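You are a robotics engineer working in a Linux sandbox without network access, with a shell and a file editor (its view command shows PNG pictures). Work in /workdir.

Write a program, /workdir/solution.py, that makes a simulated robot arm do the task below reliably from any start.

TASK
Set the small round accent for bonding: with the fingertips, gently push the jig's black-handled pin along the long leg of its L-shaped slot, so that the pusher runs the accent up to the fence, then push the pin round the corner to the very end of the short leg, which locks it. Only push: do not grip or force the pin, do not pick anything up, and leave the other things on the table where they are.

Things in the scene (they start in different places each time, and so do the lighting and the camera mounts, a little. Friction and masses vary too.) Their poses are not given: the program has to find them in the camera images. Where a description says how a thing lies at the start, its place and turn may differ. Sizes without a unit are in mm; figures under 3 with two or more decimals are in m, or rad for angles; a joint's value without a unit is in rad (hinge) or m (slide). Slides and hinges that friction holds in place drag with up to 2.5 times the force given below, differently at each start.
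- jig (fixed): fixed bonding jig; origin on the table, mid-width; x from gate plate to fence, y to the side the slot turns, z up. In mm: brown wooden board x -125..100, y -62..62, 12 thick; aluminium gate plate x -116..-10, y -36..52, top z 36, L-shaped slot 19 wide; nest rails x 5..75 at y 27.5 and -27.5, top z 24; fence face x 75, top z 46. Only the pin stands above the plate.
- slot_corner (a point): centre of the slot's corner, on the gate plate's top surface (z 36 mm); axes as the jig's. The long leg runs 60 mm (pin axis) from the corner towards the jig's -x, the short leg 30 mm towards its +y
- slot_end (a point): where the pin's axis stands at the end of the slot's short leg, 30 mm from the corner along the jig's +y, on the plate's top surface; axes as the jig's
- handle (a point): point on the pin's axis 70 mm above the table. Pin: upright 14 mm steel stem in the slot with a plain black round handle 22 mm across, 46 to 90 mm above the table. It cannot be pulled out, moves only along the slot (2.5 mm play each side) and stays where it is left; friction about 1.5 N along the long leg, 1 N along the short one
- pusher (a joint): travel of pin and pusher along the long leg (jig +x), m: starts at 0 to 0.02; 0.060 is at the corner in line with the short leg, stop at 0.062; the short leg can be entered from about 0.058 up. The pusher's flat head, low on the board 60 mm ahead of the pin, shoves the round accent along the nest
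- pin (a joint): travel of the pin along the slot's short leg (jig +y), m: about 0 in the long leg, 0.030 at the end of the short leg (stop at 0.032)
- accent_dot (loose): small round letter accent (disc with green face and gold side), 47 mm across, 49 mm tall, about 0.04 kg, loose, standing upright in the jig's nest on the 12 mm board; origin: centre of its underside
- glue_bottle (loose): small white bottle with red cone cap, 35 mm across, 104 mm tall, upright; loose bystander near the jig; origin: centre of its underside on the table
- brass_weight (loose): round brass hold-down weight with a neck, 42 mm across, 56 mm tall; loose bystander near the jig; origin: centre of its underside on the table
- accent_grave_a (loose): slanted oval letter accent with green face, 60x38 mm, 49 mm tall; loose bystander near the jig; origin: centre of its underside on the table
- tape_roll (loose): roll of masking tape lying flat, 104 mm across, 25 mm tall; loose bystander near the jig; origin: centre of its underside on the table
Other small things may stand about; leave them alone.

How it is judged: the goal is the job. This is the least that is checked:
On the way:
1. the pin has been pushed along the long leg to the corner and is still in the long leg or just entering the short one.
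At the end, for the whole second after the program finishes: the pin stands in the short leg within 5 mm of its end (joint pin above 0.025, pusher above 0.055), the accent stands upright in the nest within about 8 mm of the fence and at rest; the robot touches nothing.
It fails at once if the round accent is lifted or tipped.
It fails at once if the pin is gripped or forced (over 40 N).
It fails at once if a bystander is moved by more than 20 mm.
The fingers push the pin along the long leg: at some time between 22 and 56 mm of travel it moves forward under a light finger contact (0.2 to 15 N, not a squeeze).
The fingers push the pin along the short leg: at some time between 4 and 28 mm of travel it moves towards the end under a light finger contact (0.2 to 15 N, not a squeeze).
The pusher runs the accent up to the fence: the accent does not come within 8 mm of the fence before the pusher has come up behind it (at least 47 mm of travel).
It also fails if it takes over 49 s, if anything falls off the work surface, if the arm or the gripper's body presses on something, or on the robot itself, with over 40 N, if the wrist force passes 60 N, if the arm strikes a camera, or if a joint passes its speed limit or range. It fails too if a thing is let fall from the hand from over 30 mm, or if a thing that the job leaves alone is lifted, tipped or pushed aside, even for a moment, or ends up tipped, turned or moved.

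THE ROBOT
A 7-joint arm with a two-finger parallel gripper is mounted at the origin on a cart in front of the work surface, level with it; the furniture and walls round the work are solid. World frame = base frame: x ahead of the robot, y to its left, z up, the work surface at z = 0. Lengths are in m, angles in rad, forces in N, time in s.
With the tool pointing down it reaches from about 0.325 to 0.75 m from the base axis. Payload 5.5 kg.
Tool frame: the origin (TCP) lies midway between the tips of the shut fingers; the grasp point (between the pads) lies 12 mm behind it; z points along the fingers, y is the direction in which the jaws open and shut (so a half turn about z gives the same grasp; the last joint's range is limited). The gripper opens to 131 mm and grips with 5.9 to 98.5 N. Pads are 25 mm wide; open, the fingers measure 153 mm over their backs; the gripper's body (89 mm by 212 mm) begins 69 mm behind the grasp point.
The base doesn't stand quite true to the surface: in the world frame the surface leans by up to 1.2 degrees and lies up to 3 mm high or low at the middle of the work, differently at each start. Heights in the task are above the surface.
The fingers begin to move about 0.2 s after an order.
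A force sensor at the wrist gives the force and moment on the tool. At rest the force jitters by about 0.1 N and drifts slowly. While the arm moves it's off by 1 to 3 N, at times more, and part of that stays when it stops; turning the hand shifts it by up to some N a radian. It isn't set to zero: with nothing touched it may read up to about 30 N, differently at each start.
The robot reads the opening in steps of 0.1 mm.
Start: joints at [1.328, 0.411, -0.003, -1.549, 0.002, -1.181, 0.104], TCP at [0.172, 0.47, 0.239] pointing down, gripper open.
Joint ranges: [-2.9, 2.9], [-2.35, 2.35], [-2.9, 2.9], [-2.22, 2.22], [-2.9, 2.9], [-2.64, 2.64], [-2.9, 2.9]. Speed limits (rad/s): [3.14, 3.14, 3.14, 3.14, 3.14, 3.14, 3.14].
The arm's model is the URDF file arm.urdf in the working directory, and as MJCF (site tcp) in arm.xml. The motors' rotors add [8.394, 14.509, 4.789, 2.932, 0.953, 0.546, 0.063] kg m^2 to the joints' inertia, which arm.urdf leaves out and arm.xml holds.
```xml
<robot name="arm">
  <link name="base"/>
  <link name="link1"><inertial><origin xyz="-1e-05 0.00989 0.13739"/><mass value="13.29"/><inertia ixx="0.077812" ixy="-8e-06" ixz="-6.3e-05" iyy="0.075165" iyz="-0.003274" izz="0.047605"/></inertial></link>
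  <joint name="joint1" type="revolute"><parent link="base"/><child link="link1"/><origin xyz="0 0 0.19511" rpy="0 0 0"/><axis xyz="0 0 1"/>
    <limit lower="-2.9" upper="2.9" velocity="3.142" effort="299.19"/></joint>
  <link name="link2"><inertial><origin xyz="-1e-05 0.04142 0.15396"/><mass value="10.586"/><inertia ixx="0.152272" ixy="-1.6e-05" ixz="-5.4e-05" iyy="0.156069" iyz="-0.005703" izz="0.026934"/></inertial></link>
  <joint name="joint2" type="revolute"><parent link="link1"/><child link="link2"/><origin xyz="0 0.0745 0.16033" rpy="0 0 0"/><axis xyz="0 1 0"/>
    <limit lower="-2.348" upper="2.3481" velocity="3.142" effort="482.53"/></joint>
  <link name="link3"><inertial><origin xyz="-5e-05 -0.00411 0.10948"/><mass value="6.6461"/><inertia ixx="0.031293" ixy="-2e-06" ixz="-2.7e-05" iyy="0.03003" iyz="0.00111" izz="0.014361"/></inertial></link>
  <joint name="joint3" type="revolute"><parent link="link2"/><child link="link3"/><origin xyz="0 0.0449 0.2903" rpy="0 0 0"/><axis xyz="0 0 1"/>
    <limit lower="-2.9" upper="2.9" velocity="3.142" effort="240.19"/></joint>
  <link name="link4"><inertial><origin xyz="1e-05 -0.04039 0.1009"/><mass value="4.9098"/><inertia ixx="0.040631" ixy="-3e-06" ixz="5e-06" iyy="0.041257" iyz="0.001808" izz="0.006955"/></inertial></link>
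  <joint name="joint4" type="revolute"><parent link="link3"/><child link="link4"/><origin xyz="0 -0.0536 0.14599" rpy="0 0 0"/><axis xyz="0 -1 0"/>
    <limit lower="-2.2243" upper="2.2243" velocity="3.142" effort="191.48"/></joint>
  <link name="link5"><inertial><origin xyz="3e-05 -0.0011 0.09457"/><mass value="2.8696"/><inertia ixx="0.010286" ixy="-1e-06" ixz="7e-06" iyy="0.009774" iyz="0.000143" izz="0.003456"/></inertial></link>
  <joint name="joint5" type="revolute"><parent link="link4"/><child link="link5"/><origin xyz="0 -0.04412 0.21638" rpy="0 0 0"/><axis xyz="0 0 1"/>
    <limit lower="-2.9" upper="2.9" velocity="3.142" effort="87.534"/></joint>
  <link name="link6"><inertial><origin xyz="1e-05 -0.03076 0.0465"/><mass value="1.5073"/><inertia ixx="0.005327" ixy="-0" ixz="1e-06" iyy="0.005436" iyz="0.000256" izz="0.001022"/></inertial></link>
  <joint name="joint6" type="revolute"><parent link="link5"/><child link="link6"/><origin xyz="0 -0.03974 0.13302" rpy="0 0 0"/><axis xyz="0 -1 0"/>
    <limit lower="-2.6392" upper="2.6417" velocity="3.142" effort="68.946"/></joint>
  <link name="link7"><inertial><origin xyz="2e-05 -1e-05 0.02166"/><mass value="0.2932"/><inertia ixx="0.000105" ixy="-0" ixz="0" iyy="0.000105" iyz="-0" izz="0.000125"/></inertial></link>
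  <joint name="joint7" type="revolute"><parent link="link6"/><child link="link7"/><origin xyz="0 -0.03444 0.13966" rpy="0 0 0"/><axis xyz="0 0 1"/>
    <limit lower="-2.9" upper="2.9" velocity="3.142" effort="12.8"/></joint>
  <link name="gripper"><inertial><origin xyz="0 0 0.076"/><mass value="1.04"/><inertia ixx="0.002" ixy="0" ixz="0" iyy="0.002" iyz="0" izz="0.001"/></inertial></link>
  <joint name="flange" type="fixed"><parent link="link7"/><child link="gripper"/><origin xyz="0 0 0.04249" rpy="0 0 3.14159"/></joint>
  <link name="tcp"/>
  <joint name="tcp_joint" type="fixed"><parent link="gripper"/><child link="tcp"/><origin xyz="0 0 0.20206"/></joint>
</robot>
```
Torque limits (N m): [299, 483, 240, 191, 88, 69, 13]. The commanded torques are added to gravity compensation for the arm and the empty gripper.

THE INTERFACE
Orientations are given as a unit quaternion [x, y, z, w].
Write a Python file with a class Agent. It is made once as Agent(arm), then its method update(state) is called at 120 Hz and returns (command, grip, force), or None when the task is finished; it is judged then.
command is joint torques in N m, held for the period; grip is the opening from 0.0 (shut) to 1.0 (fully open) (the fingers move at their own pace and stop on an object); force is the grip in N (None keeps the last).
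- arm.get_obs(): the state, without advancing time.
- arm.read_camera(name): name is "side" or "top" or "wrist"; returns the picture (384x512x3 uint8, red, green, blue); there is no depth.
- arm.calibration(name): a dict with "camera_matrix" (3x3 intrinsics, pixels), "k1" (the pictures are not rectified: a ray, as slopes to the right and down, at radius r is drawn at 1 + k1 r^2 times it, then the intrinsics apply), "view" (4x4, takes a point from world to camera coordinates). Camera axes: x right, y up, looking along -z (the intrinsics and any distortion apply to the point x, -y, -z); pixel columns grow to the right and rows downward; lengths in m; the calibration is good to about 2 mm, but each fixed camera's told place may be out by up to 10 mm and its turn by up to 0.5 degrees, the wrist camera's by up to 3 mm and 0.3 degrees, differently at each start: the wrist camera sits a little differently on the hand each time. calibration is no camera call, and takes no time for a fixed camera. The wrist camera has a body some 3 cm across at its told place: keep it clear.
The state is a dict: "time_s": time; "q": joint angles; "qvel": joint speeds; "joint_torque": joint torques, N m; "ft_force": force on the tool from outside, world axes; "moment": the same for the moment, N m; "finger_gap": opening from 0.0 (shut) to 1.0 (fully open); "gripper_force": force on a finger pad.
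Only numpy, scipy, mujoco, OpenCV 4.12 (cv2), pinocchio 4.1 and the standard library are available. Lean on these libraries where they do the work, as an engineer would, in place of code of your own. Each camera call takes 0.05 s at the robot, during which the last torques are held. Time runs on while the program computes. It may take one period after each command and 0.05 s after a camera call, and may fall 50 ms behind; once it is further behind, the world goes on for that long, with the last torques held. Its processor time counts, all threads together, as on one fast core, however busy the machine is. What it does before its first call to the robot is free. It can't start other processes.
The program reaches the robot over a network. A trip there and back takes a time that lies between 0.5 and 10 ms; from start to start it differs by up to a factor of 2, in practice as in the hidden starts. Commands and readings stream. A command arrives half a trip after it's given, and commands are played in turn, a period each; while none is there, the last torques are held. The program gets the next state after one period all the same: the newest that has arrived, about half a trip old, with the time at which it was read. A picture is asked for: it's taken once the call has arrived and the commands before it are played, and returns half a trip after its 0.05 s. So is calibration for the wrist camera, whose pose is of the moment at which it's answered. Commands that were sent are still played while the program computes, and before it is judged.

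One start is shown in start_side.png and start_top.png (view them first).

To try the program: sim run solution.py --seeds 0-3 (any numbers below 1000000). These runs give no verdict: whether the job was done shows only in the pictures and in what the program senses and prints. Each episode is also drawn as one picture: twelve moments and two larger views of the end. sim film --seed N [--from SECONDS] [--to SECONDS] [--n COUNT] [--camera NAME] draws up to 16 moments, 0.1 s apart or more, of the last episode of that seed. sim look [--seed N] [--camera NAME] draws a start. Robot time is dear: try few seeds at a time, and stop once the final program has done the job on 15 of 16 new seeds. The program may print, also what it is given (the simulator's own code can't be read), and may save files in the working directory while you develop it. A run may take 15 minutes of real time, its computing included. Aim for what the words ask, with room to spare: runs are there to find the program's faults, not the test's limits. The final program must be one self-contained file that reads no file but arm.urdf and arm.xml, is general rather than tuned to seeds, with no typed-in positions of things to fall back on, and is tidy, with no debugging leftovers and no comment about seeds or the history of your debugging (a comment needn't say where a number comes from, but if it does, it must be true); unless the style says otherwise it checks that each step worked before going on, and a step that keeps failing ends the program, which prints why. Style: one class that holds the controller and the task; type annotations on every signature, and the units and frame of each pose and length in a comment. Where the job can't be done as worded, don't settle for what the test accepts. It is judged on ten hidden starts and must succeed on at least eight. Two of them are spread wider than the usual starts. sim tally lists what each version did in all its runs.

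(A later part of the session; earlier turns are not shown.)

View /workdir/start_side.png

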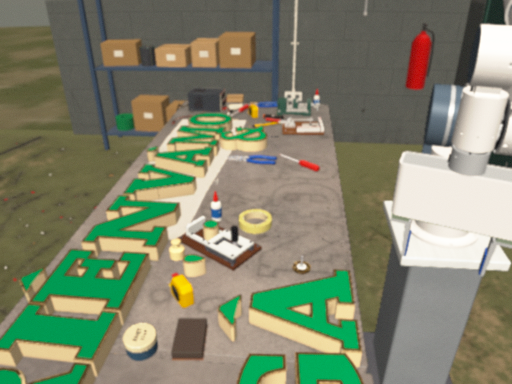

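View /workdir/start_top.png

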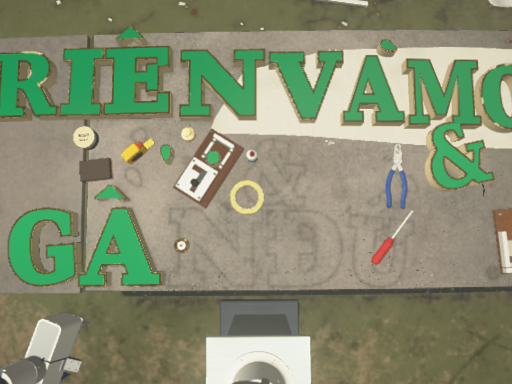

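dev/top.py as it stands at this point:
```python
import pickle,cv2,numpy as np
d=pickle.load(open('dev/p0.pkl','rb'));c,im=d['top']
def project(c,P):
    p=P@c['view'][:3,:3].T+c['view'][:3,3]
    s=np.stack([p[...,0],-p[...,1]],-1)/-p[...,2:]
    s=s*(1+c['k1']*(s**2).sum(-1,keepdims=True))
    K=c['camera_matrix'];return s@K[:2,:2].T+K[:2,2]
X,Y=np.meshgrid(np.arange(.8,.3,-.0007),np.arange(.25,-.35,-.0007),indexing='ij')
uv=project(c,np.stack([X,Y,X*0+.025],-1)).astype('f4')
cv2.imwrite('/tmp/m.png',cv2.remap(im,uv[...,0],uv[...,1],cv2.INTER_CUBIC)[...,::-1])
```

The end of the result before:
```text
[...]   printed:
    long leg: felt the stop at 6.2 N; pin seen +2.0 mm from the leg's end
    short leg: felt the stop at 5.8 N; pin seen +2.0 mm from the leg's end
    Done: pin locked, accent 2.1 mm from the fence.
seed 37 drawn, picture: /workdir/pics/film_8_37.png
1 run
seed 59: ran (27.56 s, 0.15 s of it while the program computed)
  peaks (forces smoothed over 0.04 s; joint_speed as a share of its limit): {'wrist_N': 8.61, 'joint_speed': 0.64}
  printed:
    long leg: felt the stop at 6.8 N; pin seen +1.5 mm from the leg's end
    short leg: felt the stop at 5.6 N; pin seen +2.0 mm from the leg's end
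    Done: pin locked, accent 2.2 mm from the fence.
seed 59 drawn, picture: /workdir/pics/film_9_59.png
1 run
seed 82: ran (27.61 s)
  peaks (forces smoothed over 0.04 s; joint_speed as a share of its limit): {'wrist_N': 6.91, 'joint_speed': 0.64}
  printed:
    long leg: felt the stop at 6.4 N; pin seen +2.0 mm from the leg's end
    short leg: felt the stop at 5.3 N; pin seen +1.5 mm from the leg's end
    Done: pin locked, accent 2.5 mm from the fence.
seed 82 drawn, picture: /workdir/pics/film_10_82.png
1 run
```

```bash
cd /workdir; sim run solution.py --seeds 1000-1005 | grep -v drawn
```

View /workdir/pics/film_7_28.png

```text
seed 1000: ran (27.77 s, 0.68 s of it while the program computed)
  peaks (forces smoothed over 0.04 s; joint_speed as a share of its limit): {'wrist_N': 6.58, 'joint_speed': 0.64}
  printed:
    long leg: felt the stop at 6.2 N; pin seen +2.0 mm from the leg's end
    short leg: felt the stop at 5.4 N; pin seen +2.0 mm from the leg's end
    Done: pin locked, accent 2.2 mm from the fence.
seed 1001: ran (28.88 s, 0.66 s of it while the program computed)
  peaks (forces smoothed over 0.04 s; joint_speed as a share of its limit): {'wrist_N': 6.59, 'joint_speed': 0.64}
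  printed:
    long leg: felt the stop at 5.1 N; pin seen +2.0 mm from the leg's end
    short leg: felt the stop at 5.7 N; pin seen +1.5 mm from the leg's end
    Done: pin locked, accent 2.3 mm from the fence.
seed 1002: ran (27.92 s, 0.05 s of it while the program computed)
  peaks (forces smoothed over 0.04 s; joint_speed as a share of its limit): {'wrist_N': 6.42, 'joint_speed': 0.64}
  printed:
    long leg: felt the stop at 5.6 N; pin seen +2.0 mm from the leg's end
    short leg: felt the stop at 4.8 N; pin seen +2.0 mm from the leg's end
    Done: pin locked, accent 2.1 mm from the fence.
seed 1003: ran (27.22 s, 0.1 s of it while the program computed)
  peaks (forces smoothed over 0.04 s; joint_speed as a share of its limit): {'wrist_N': 5.67, 'joint_speed': 0.64}
  printed:
    long leg: felt the stop at 5.1 N; pin seen +1.0 mm from the leg's end
    short leg: felt the stop at 4.6 N; pin seen +2.0 mm from the leg's end
    Done: pin locked, accent 2.5 mm from the fence.
seed 1004: ran (27.82 s)
  peaks (forces smoothed over 0.04 s; joint_speed as a share of its limit): {'wrist_N': 7.43, 'joint_speed': 0.64}
  printed:
    long leg: felt the stop at 6.3 N; pin seen +2.0 mm from the leg's end
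    short leg: felt the stop at 5.6 N; pin seen +2.0 mm from the leg's end
    Done: pin locked, accent 2.4 mm from the fence.
seed 1005: ran (27.46 s, 0.76 s of it while the program computed)
  peaks (forces smoothed over 0.04 s; joint_speed as a share of its limit): {'wrist_N': 6.92, 'joint_speed': 0.64}
  printed:
    long leg: felt the stop at 6.2 N; pin seen +1.5 mm from the leg's end
    short leg: felt the stop at 5.2 N; pin seen +2.0 mm from the leg's end
    Done: pin locked, accent 2.3 mm from the fence.
6 run
```

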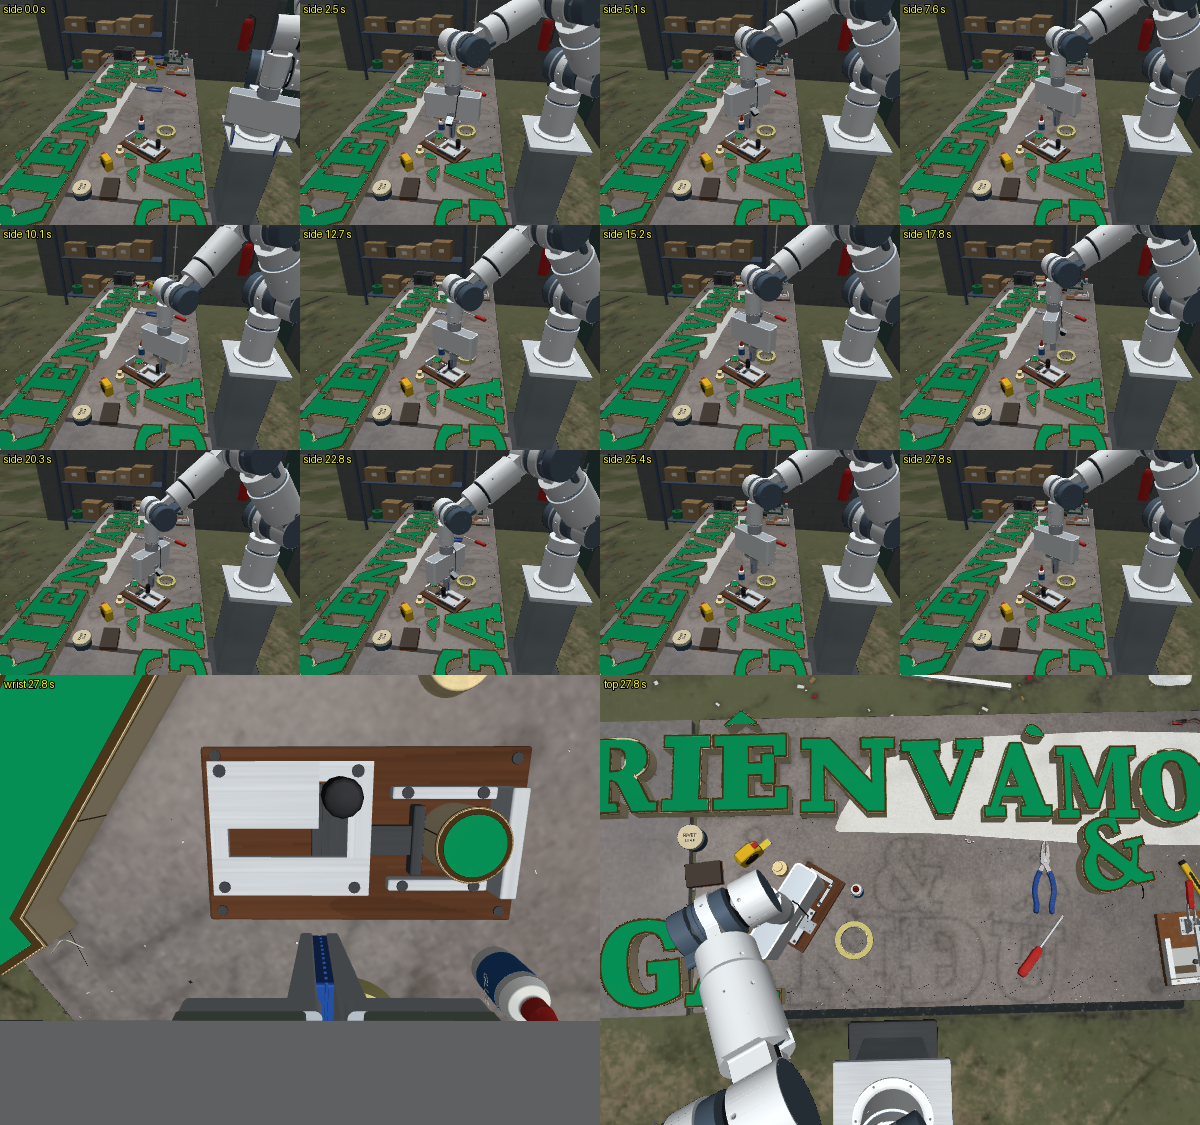

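```bash
cd /workdir; sim run solution.py --seeds 1006-1011 | grep -v drawn; sim tally; python - <<'E'
import cv2,glob,numpy as np
S=[28,37,59,82]+list(range(1000,1012));a=[];b=[]
for s in S:
    im=cv2.imread(glob.glob(f'pics/film_*_{s}.png')[0])
    w=cv2.resize(im[675:1025,100:600],(450,315));cv2.putText(w,str(s),(5,25),0,.8,(0,255,255),2);a.append(w)
    b.append(cv2.resize(np.hstack([im[95:190,90:210],im[545:640,990:1110]]),None,fx=2,fy=2,interpolation=cv2.INTER_CUBIC))
cv2.imwrite('/tmp/m.png',np.vstack([np.hstack(a[i:i+4]) for i in range(0,16,4)]))
cv2.imwrite('/tmp/m2.png',np.vstack([np.hstack(b[i:i+4]) for i in range(0,16,4)]))
E
```

View /tmp/m.png

View /tmp/m2.png

```bash
cd /workdir; sed -n 1,80p solution.py; tail -30 solution.py
```

```text
seed 1006: ran (27.52 s, 0.3 s of it while the program computed)
  peaks (forces smoothed over 0.04 s; joint_speed as a share of its limit): {'wrist_N': 6.36, 'joint_speed': 0.64}
  printed:
    long leg: felt the stop at 6.4 N; pin seen +2.0 mm from the leg's end
    short leg: felt the stop at 4.9 N; pin seen +1.5 mm from the leg's end
    Done: pin locked, accent 2.7 mm from the fence.
seed 1007: ran (27.21 s, 0.2 s of it while the program computed)
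  peaks (forces smoothed over 0.04 s; joint_speed as a share of its limit): {'wrist_N': 7.17, 'joint_speed': 0.64}
  printed:
    long leg: felt the stop at 6.1 N; pin seen +2.0 mm from the leg's end
    short leg: felt the stop at 5.3 N; pin seen +2.0 mm from the leg's end
    Done: pin locked, accent 2.2 mm from the fence.
seed 1008: ran (27.15 s, 0.2 s of it while the program computed)
  peaks (forces smoothed over 0.04 s; joint_speed as a share of its limit): {'wrist_N': 6.36, 'joint_speed': 0.64}
  printed:
    long leg: felt the stop at 5.6 N; pin seen +2.0 mm from the leg's end
    short leg: felt the stop at 4.7 N; pin seen +1.5 mm from the leg's end
    Done: pin locked, accent 2.4 mm from the fence.
seed 1009: ran (27.32 s, 0.15 s of it while the program computed)
  peaks (forces smoothed over 0.04 s; joint_speed as a share of its limit): {'wrist_N': 6.12, 'joint_speed': 0.64}
  printed:
    long leg: felt the stop at 5.5 N; pin seen +2.5 mm from the leg's end
    short leg: felt the stop at 5.5 N; pin seen +2.0 mm from the leg's end
    Done: pin locked, accent 2.1 mm from the fence.
seed 1010: ran (27.37 s, 0.3 s of it while the program computed)
  peaks (forces smoothed over 0.04 s; joint_speed as a share of its limit): {'wrist_N': 7.36, 'joint_speed': 0.64}
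  printed:
    long leg: felt the stop at 6.7 N; pin seen +1.5 mm from the leg's end
    short leg: felt the stop at 6.0 N; pin seen +1.5 mm from the leg's end
    Done: pin locked, accent 2.3 mm from the fence.
seed 1011: ran (27.81 s, 0.1 s of it while the program computed)
  peaks (forces smoothed over 0.04 s; joint_speed as a share of its limit): {'wrist_N': 6.73, 'joint_speed': 0.64}
  printed:
    long leg: felt the stop at 6.3 N; pin seen +1.0 mm from the leg's end
    short leg: felt the stop at 4.6 N; pin seen +2.0 mm from the leg's end
    Done: pin locked, accent 2.1 mm from the fence.
6 run
version 1, dev/p0.py: 1 runs, on seeds 0; peak wrist force 1 N, highest fall 0 mm, largest shift of a thing to be left alone 0 mm
version 2, dev/p1.py: 2 runs, on seeds 0-1; peak wrist force 1 N, highest fall 0 mm, largest shift of a thing to be left alone 0 mm
version 3, logged.py: 2 runs, on seeds 0-1; peak wrist force 8 N, highest fall 0 mm, largest shift of a thing to be left alone 0 mm
version 4, logged.py: 1 runs, on seeds 33; peak wrist force 11 N, highest fall 0 mm, largest shift of a thing to be left alone 0 mm
version 5, solution.py as it stands: 16 runs, on seeds 28,37,59,82,1000-1011; peak wrist force 9 N, highest fall 0 mm, largest shift of a thing to be left alone 0 mm
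```

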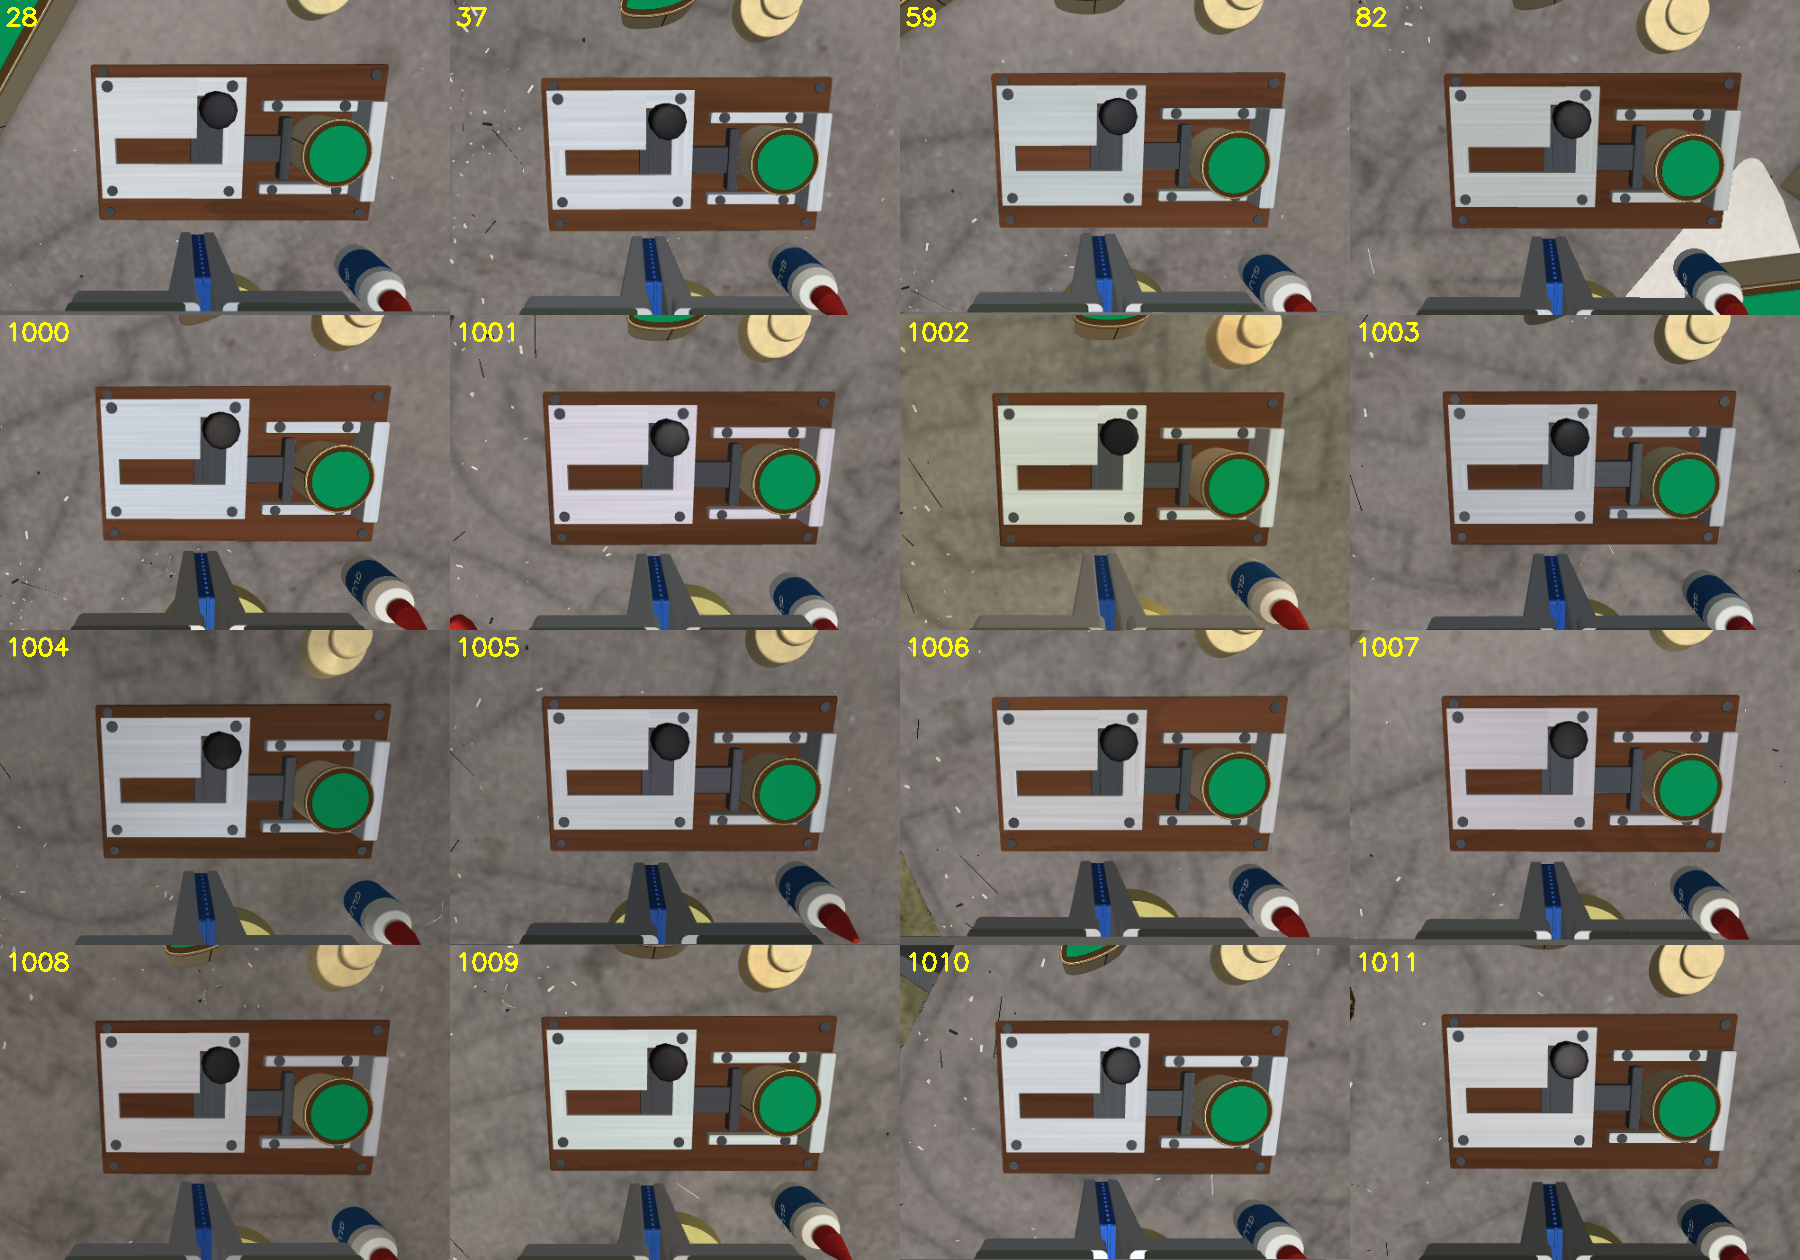

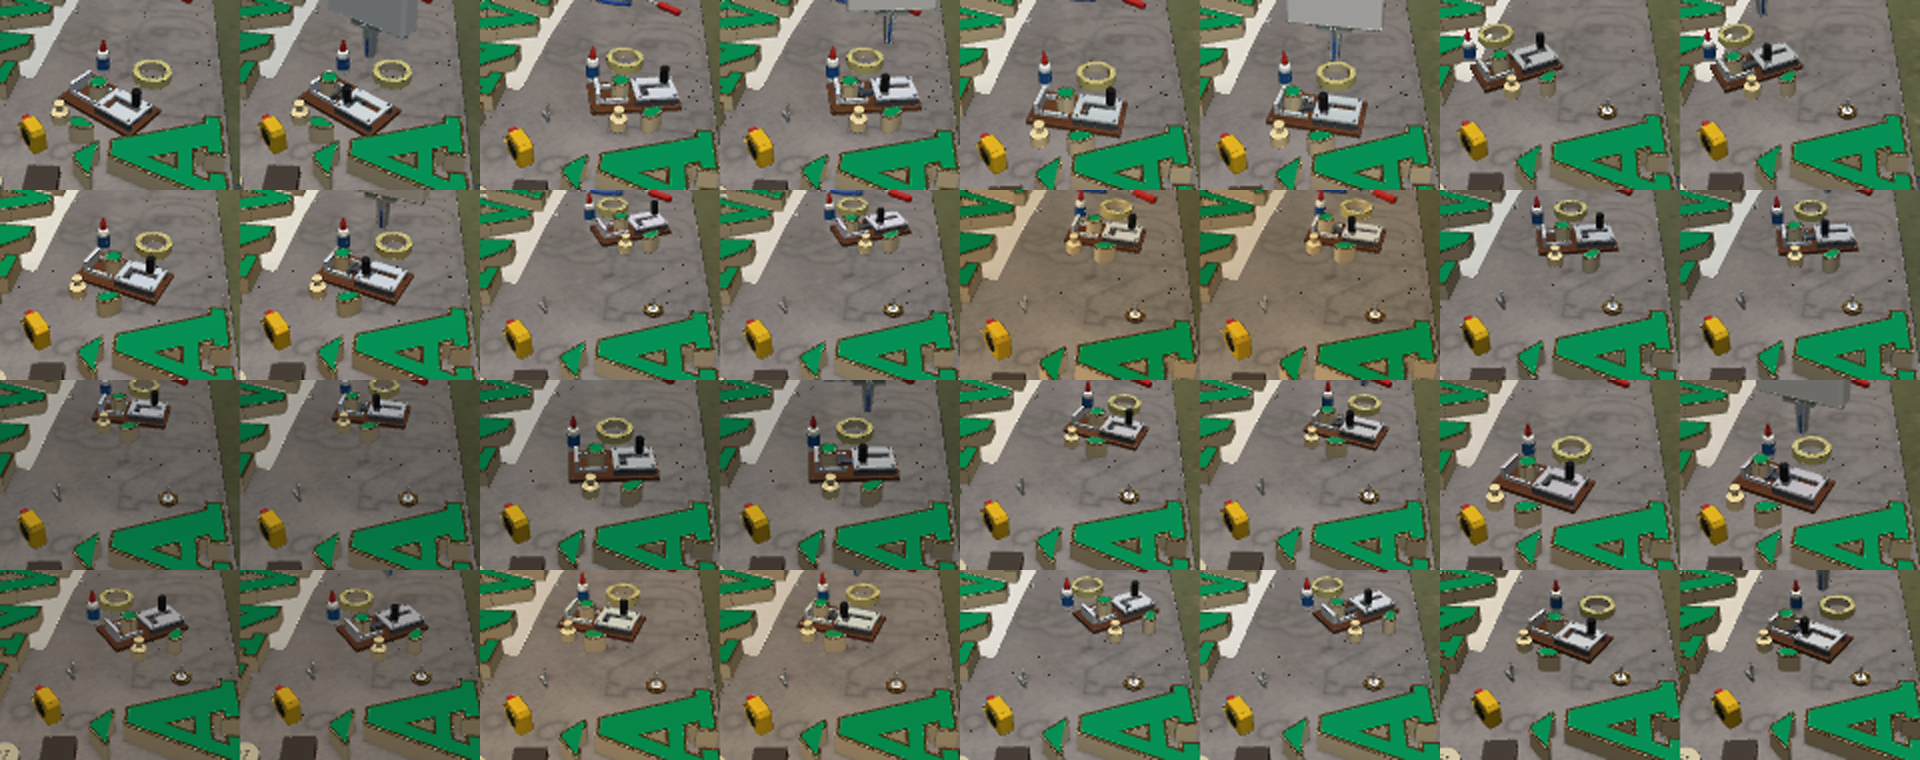

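```text
"""Push the bonding jig's pin along its L-shaped slot with the back of a shut finger.

The top camera finds the jig roughly and two opposed wrist pictures fix its pose. Each leg of the
slot is then pushed until the wrist sensor feels its end, and checked in a new wrist picture.

Lengths are in m, angles in rad, forces in N and times in s. "World" is the robot's base frame.
"Jig" has its origin on the table, x along the long leg, y along the short leg and z up.
A pose is a 4x4 matrix. The hand points down, leaning a little at the edges of the arm's reach;
its yaw is the world heading of the tool's x before that lean.
"""
from collections.abc import Generator
from pathlib import Path
from typing import Any

import cv2
import mujoco
import numpy as np
from scipy.ndimage import gaussian_filter1d, map_coordinates
from scipy.optimize import least_squares
from scipy.spatial.transform import Rotation

Array = np.ndarray
Rectangle = tuple[float, float, float, float]  # x from, x to, y from, y to
View = dict[str, Any]  # a camera's calibration, with its picture under "image"
Steps = Generator[None, None, Any]  # a part of the task; it yields once per control period

# The jig's geometry: m, jig frame.
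BOARD = (-0.125, 0.100, -0.062, 0.062)
PLATE = (-0.116, -0.010, -0.036, 0.052)
LONG_SLOT = (-0.1045, -0.0255, -0.0095, 0.0095)
SHORT_SLOT = (-0.0445, -0.0255, -0.0095, 0.0395)
RAILS_AND_FENCE = ((0.005, 0.075, 0.0235, 0.0315), (0.005, 0.075, -0.0315, -0.0235),
                   (0.075, 0.085, -0.035, 0.035))
PLATE_TOP = 0.036
FENCE_X = 0.075
SLOT_CORNER = np.array([-0.035, 0.0])  # the pin's axis (x, y) at the corner
SLOT_END = np.array([-0.035, 0.030])  # the pin's axis (x, y) at the end of the short leg
STOP_BEYOND = 0.002  # each leg's stop lies this far past those points
HANDLE_RADIUS, HANDLE_BOTTOM, HANDLE_TOP = 0.011, 0.046, 0.090
ACCENT_RADIUS, ACCENT_TOP = 0.0235, 0.061

# Searching for the jig.
WORKSPACE_CENTRE = np.array([0.55, 0.0, 0.0])  # m, world: the middle of the arm's reach
WORKSPACE_REACH = 0.5  # m each way from there
TEMPLATE_MARGIN = 0.006  # m of surroundings round the part searched for

# Where the TCP works: m, jig frame.
LOOK_AT = np.array([-0.045, 0.008])  # (x, y) about which the wrist pictures are taken
LOOK_BACK = 0.040  # the TCP stands this far behind it, so that the fingers hide nothing
LOOK_HEIGHT = 0.150
HOVER_HEIGHT = 0.125  # above the handle and the bystanders
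PUSH_HEIGHT = 0.066
FINGER_BACK = 0.010  # from the TCP to the back of a shut finger
CLEARANCE = 0.008  # between finger and handle on the way down and up

# Nearer to or farther from the base axis than this, the hand leans to keep the elbow in range.
UPRIGHT_RADII = (0.385, 0.730)  # m, world
HAND_LENGTH = 0.384  # m, from joint 6 to the TCP

# Pushing.
PUSH_SPEED, CREEP_SPEED = 0.020, 0.006  # m/s
PUSH_ACCELERATION = 0.08  # m/s^2
CREEP_ZONE = 0.007  # m before the expected stop
OVERTRAVEL = 0.005  # m past the expected stop, at most
MOST_SLIDING_FORCE = 4.5  # N, assumed when a stroke is too short to measure it
STOP_FORCE = 3.0  # N above the sliding force: the pin has met its stop
FORCE_LIMIT = 11.0  # N: a descent or a push stops at this force
ARRIVED = 0.001  # m: the pin may stand this far short of a leg's end
FENCE_GAP = 0.006  # m: the accent may stand this far from the fence
TRIES = 3
LAST_TRY_TIME = 36.0  # s: a push begun later would not end in time

# Joint control. The gains act on acceleration, through the mass matrix.
PERIOD = 1 / 120  # s
KP, KD, KI = 400.0, 32.0, 1500.0
INTEGRAL_LIMIT = 0.01  # rad s
DRY_FRICTION = np.array([9.5, 23.0, 9.5, 7.0, 2.5, 1.8, 0.55])  # N m
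VISCOUS_FRICTION = np.array([5.5, 17.0, 5.5, 4.5, 1.0, 0.9, 0.37])  # N m s/rad
PEAK_JOINT_SPEED = 2.0  # rad/s
JOINT_MARGIN = 0.1  # rad, kept from the ends of the joints' ranges
            print(f"{name} leg: {outcome}; pin seen {beyond * 1e3:+.1f} mm from the leg's end")
            if beyond > -ARRIVED:
                return pin, gap
        raise RuntimeError(f"the pin does not reach the end of the {name} leg")

    def stroke(self, pin: Array, end: Array, direction: Array) -> Steps:
        """Come down behind the pin, push it to the end, back off and rise. Returns the outcome.

        The pin, the end and the direction are as in push_leg.
        """
        if self.state["finger_gap"] > 0.02:
            raise RuntimeError("the fingers are not shut")
        # A leaning finger overhangs its tip, and so needs more room.
        lean = np.linalg.norm(self.lean(self.above(pin - 0.03 * direction, PUSH_HEIGHT)))
        room = CLEARANCE + lean * (HANDLE_TOP - PUSH_HEIGHT)
        behind = pin - direction * (HANDLE_RADIUS + FINGER_BACK + room)  # m, jig frame
        forward = self.jig[:3, :2] @ direction  # world axes
        yaw = np.arctan2(forward[1], forward[0]) + np.pi / 2  # a finger's back faces the pin
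        yield from self.move_free(self.above(behind, HOVER_HEIGHT), [yaw, yaw + np.pi])
        for xy in (behind, end):
            self.plan(self.above(xy, PUSH_HEIGHT), [self.yaw])  # raises if out of reach
        outcome = "met something on the way down"
        if (yield from self.move_line(self.above(behind, PUSH_HEIGHT), 1.2, guarded=True)):
            yield from self.hold(0.3)
            to_stop = room + float((end - pin) @ direction) + STOP_BEYOND
            outcome = yield from self.slide(forward, to_stop)
            yield from self.move_line(self.tcp(self.q_ref)[:3, 3] - CLEARANCE * forward, 0.5)
        rise = (HOVER_HEIGHT - PUSH_HEIGHT) * self.jig[:3, 2]
        yield from self.move_line(self.tcp(self.q_ref)[:3, 3] + rise, 0.8)
        return outcome
```

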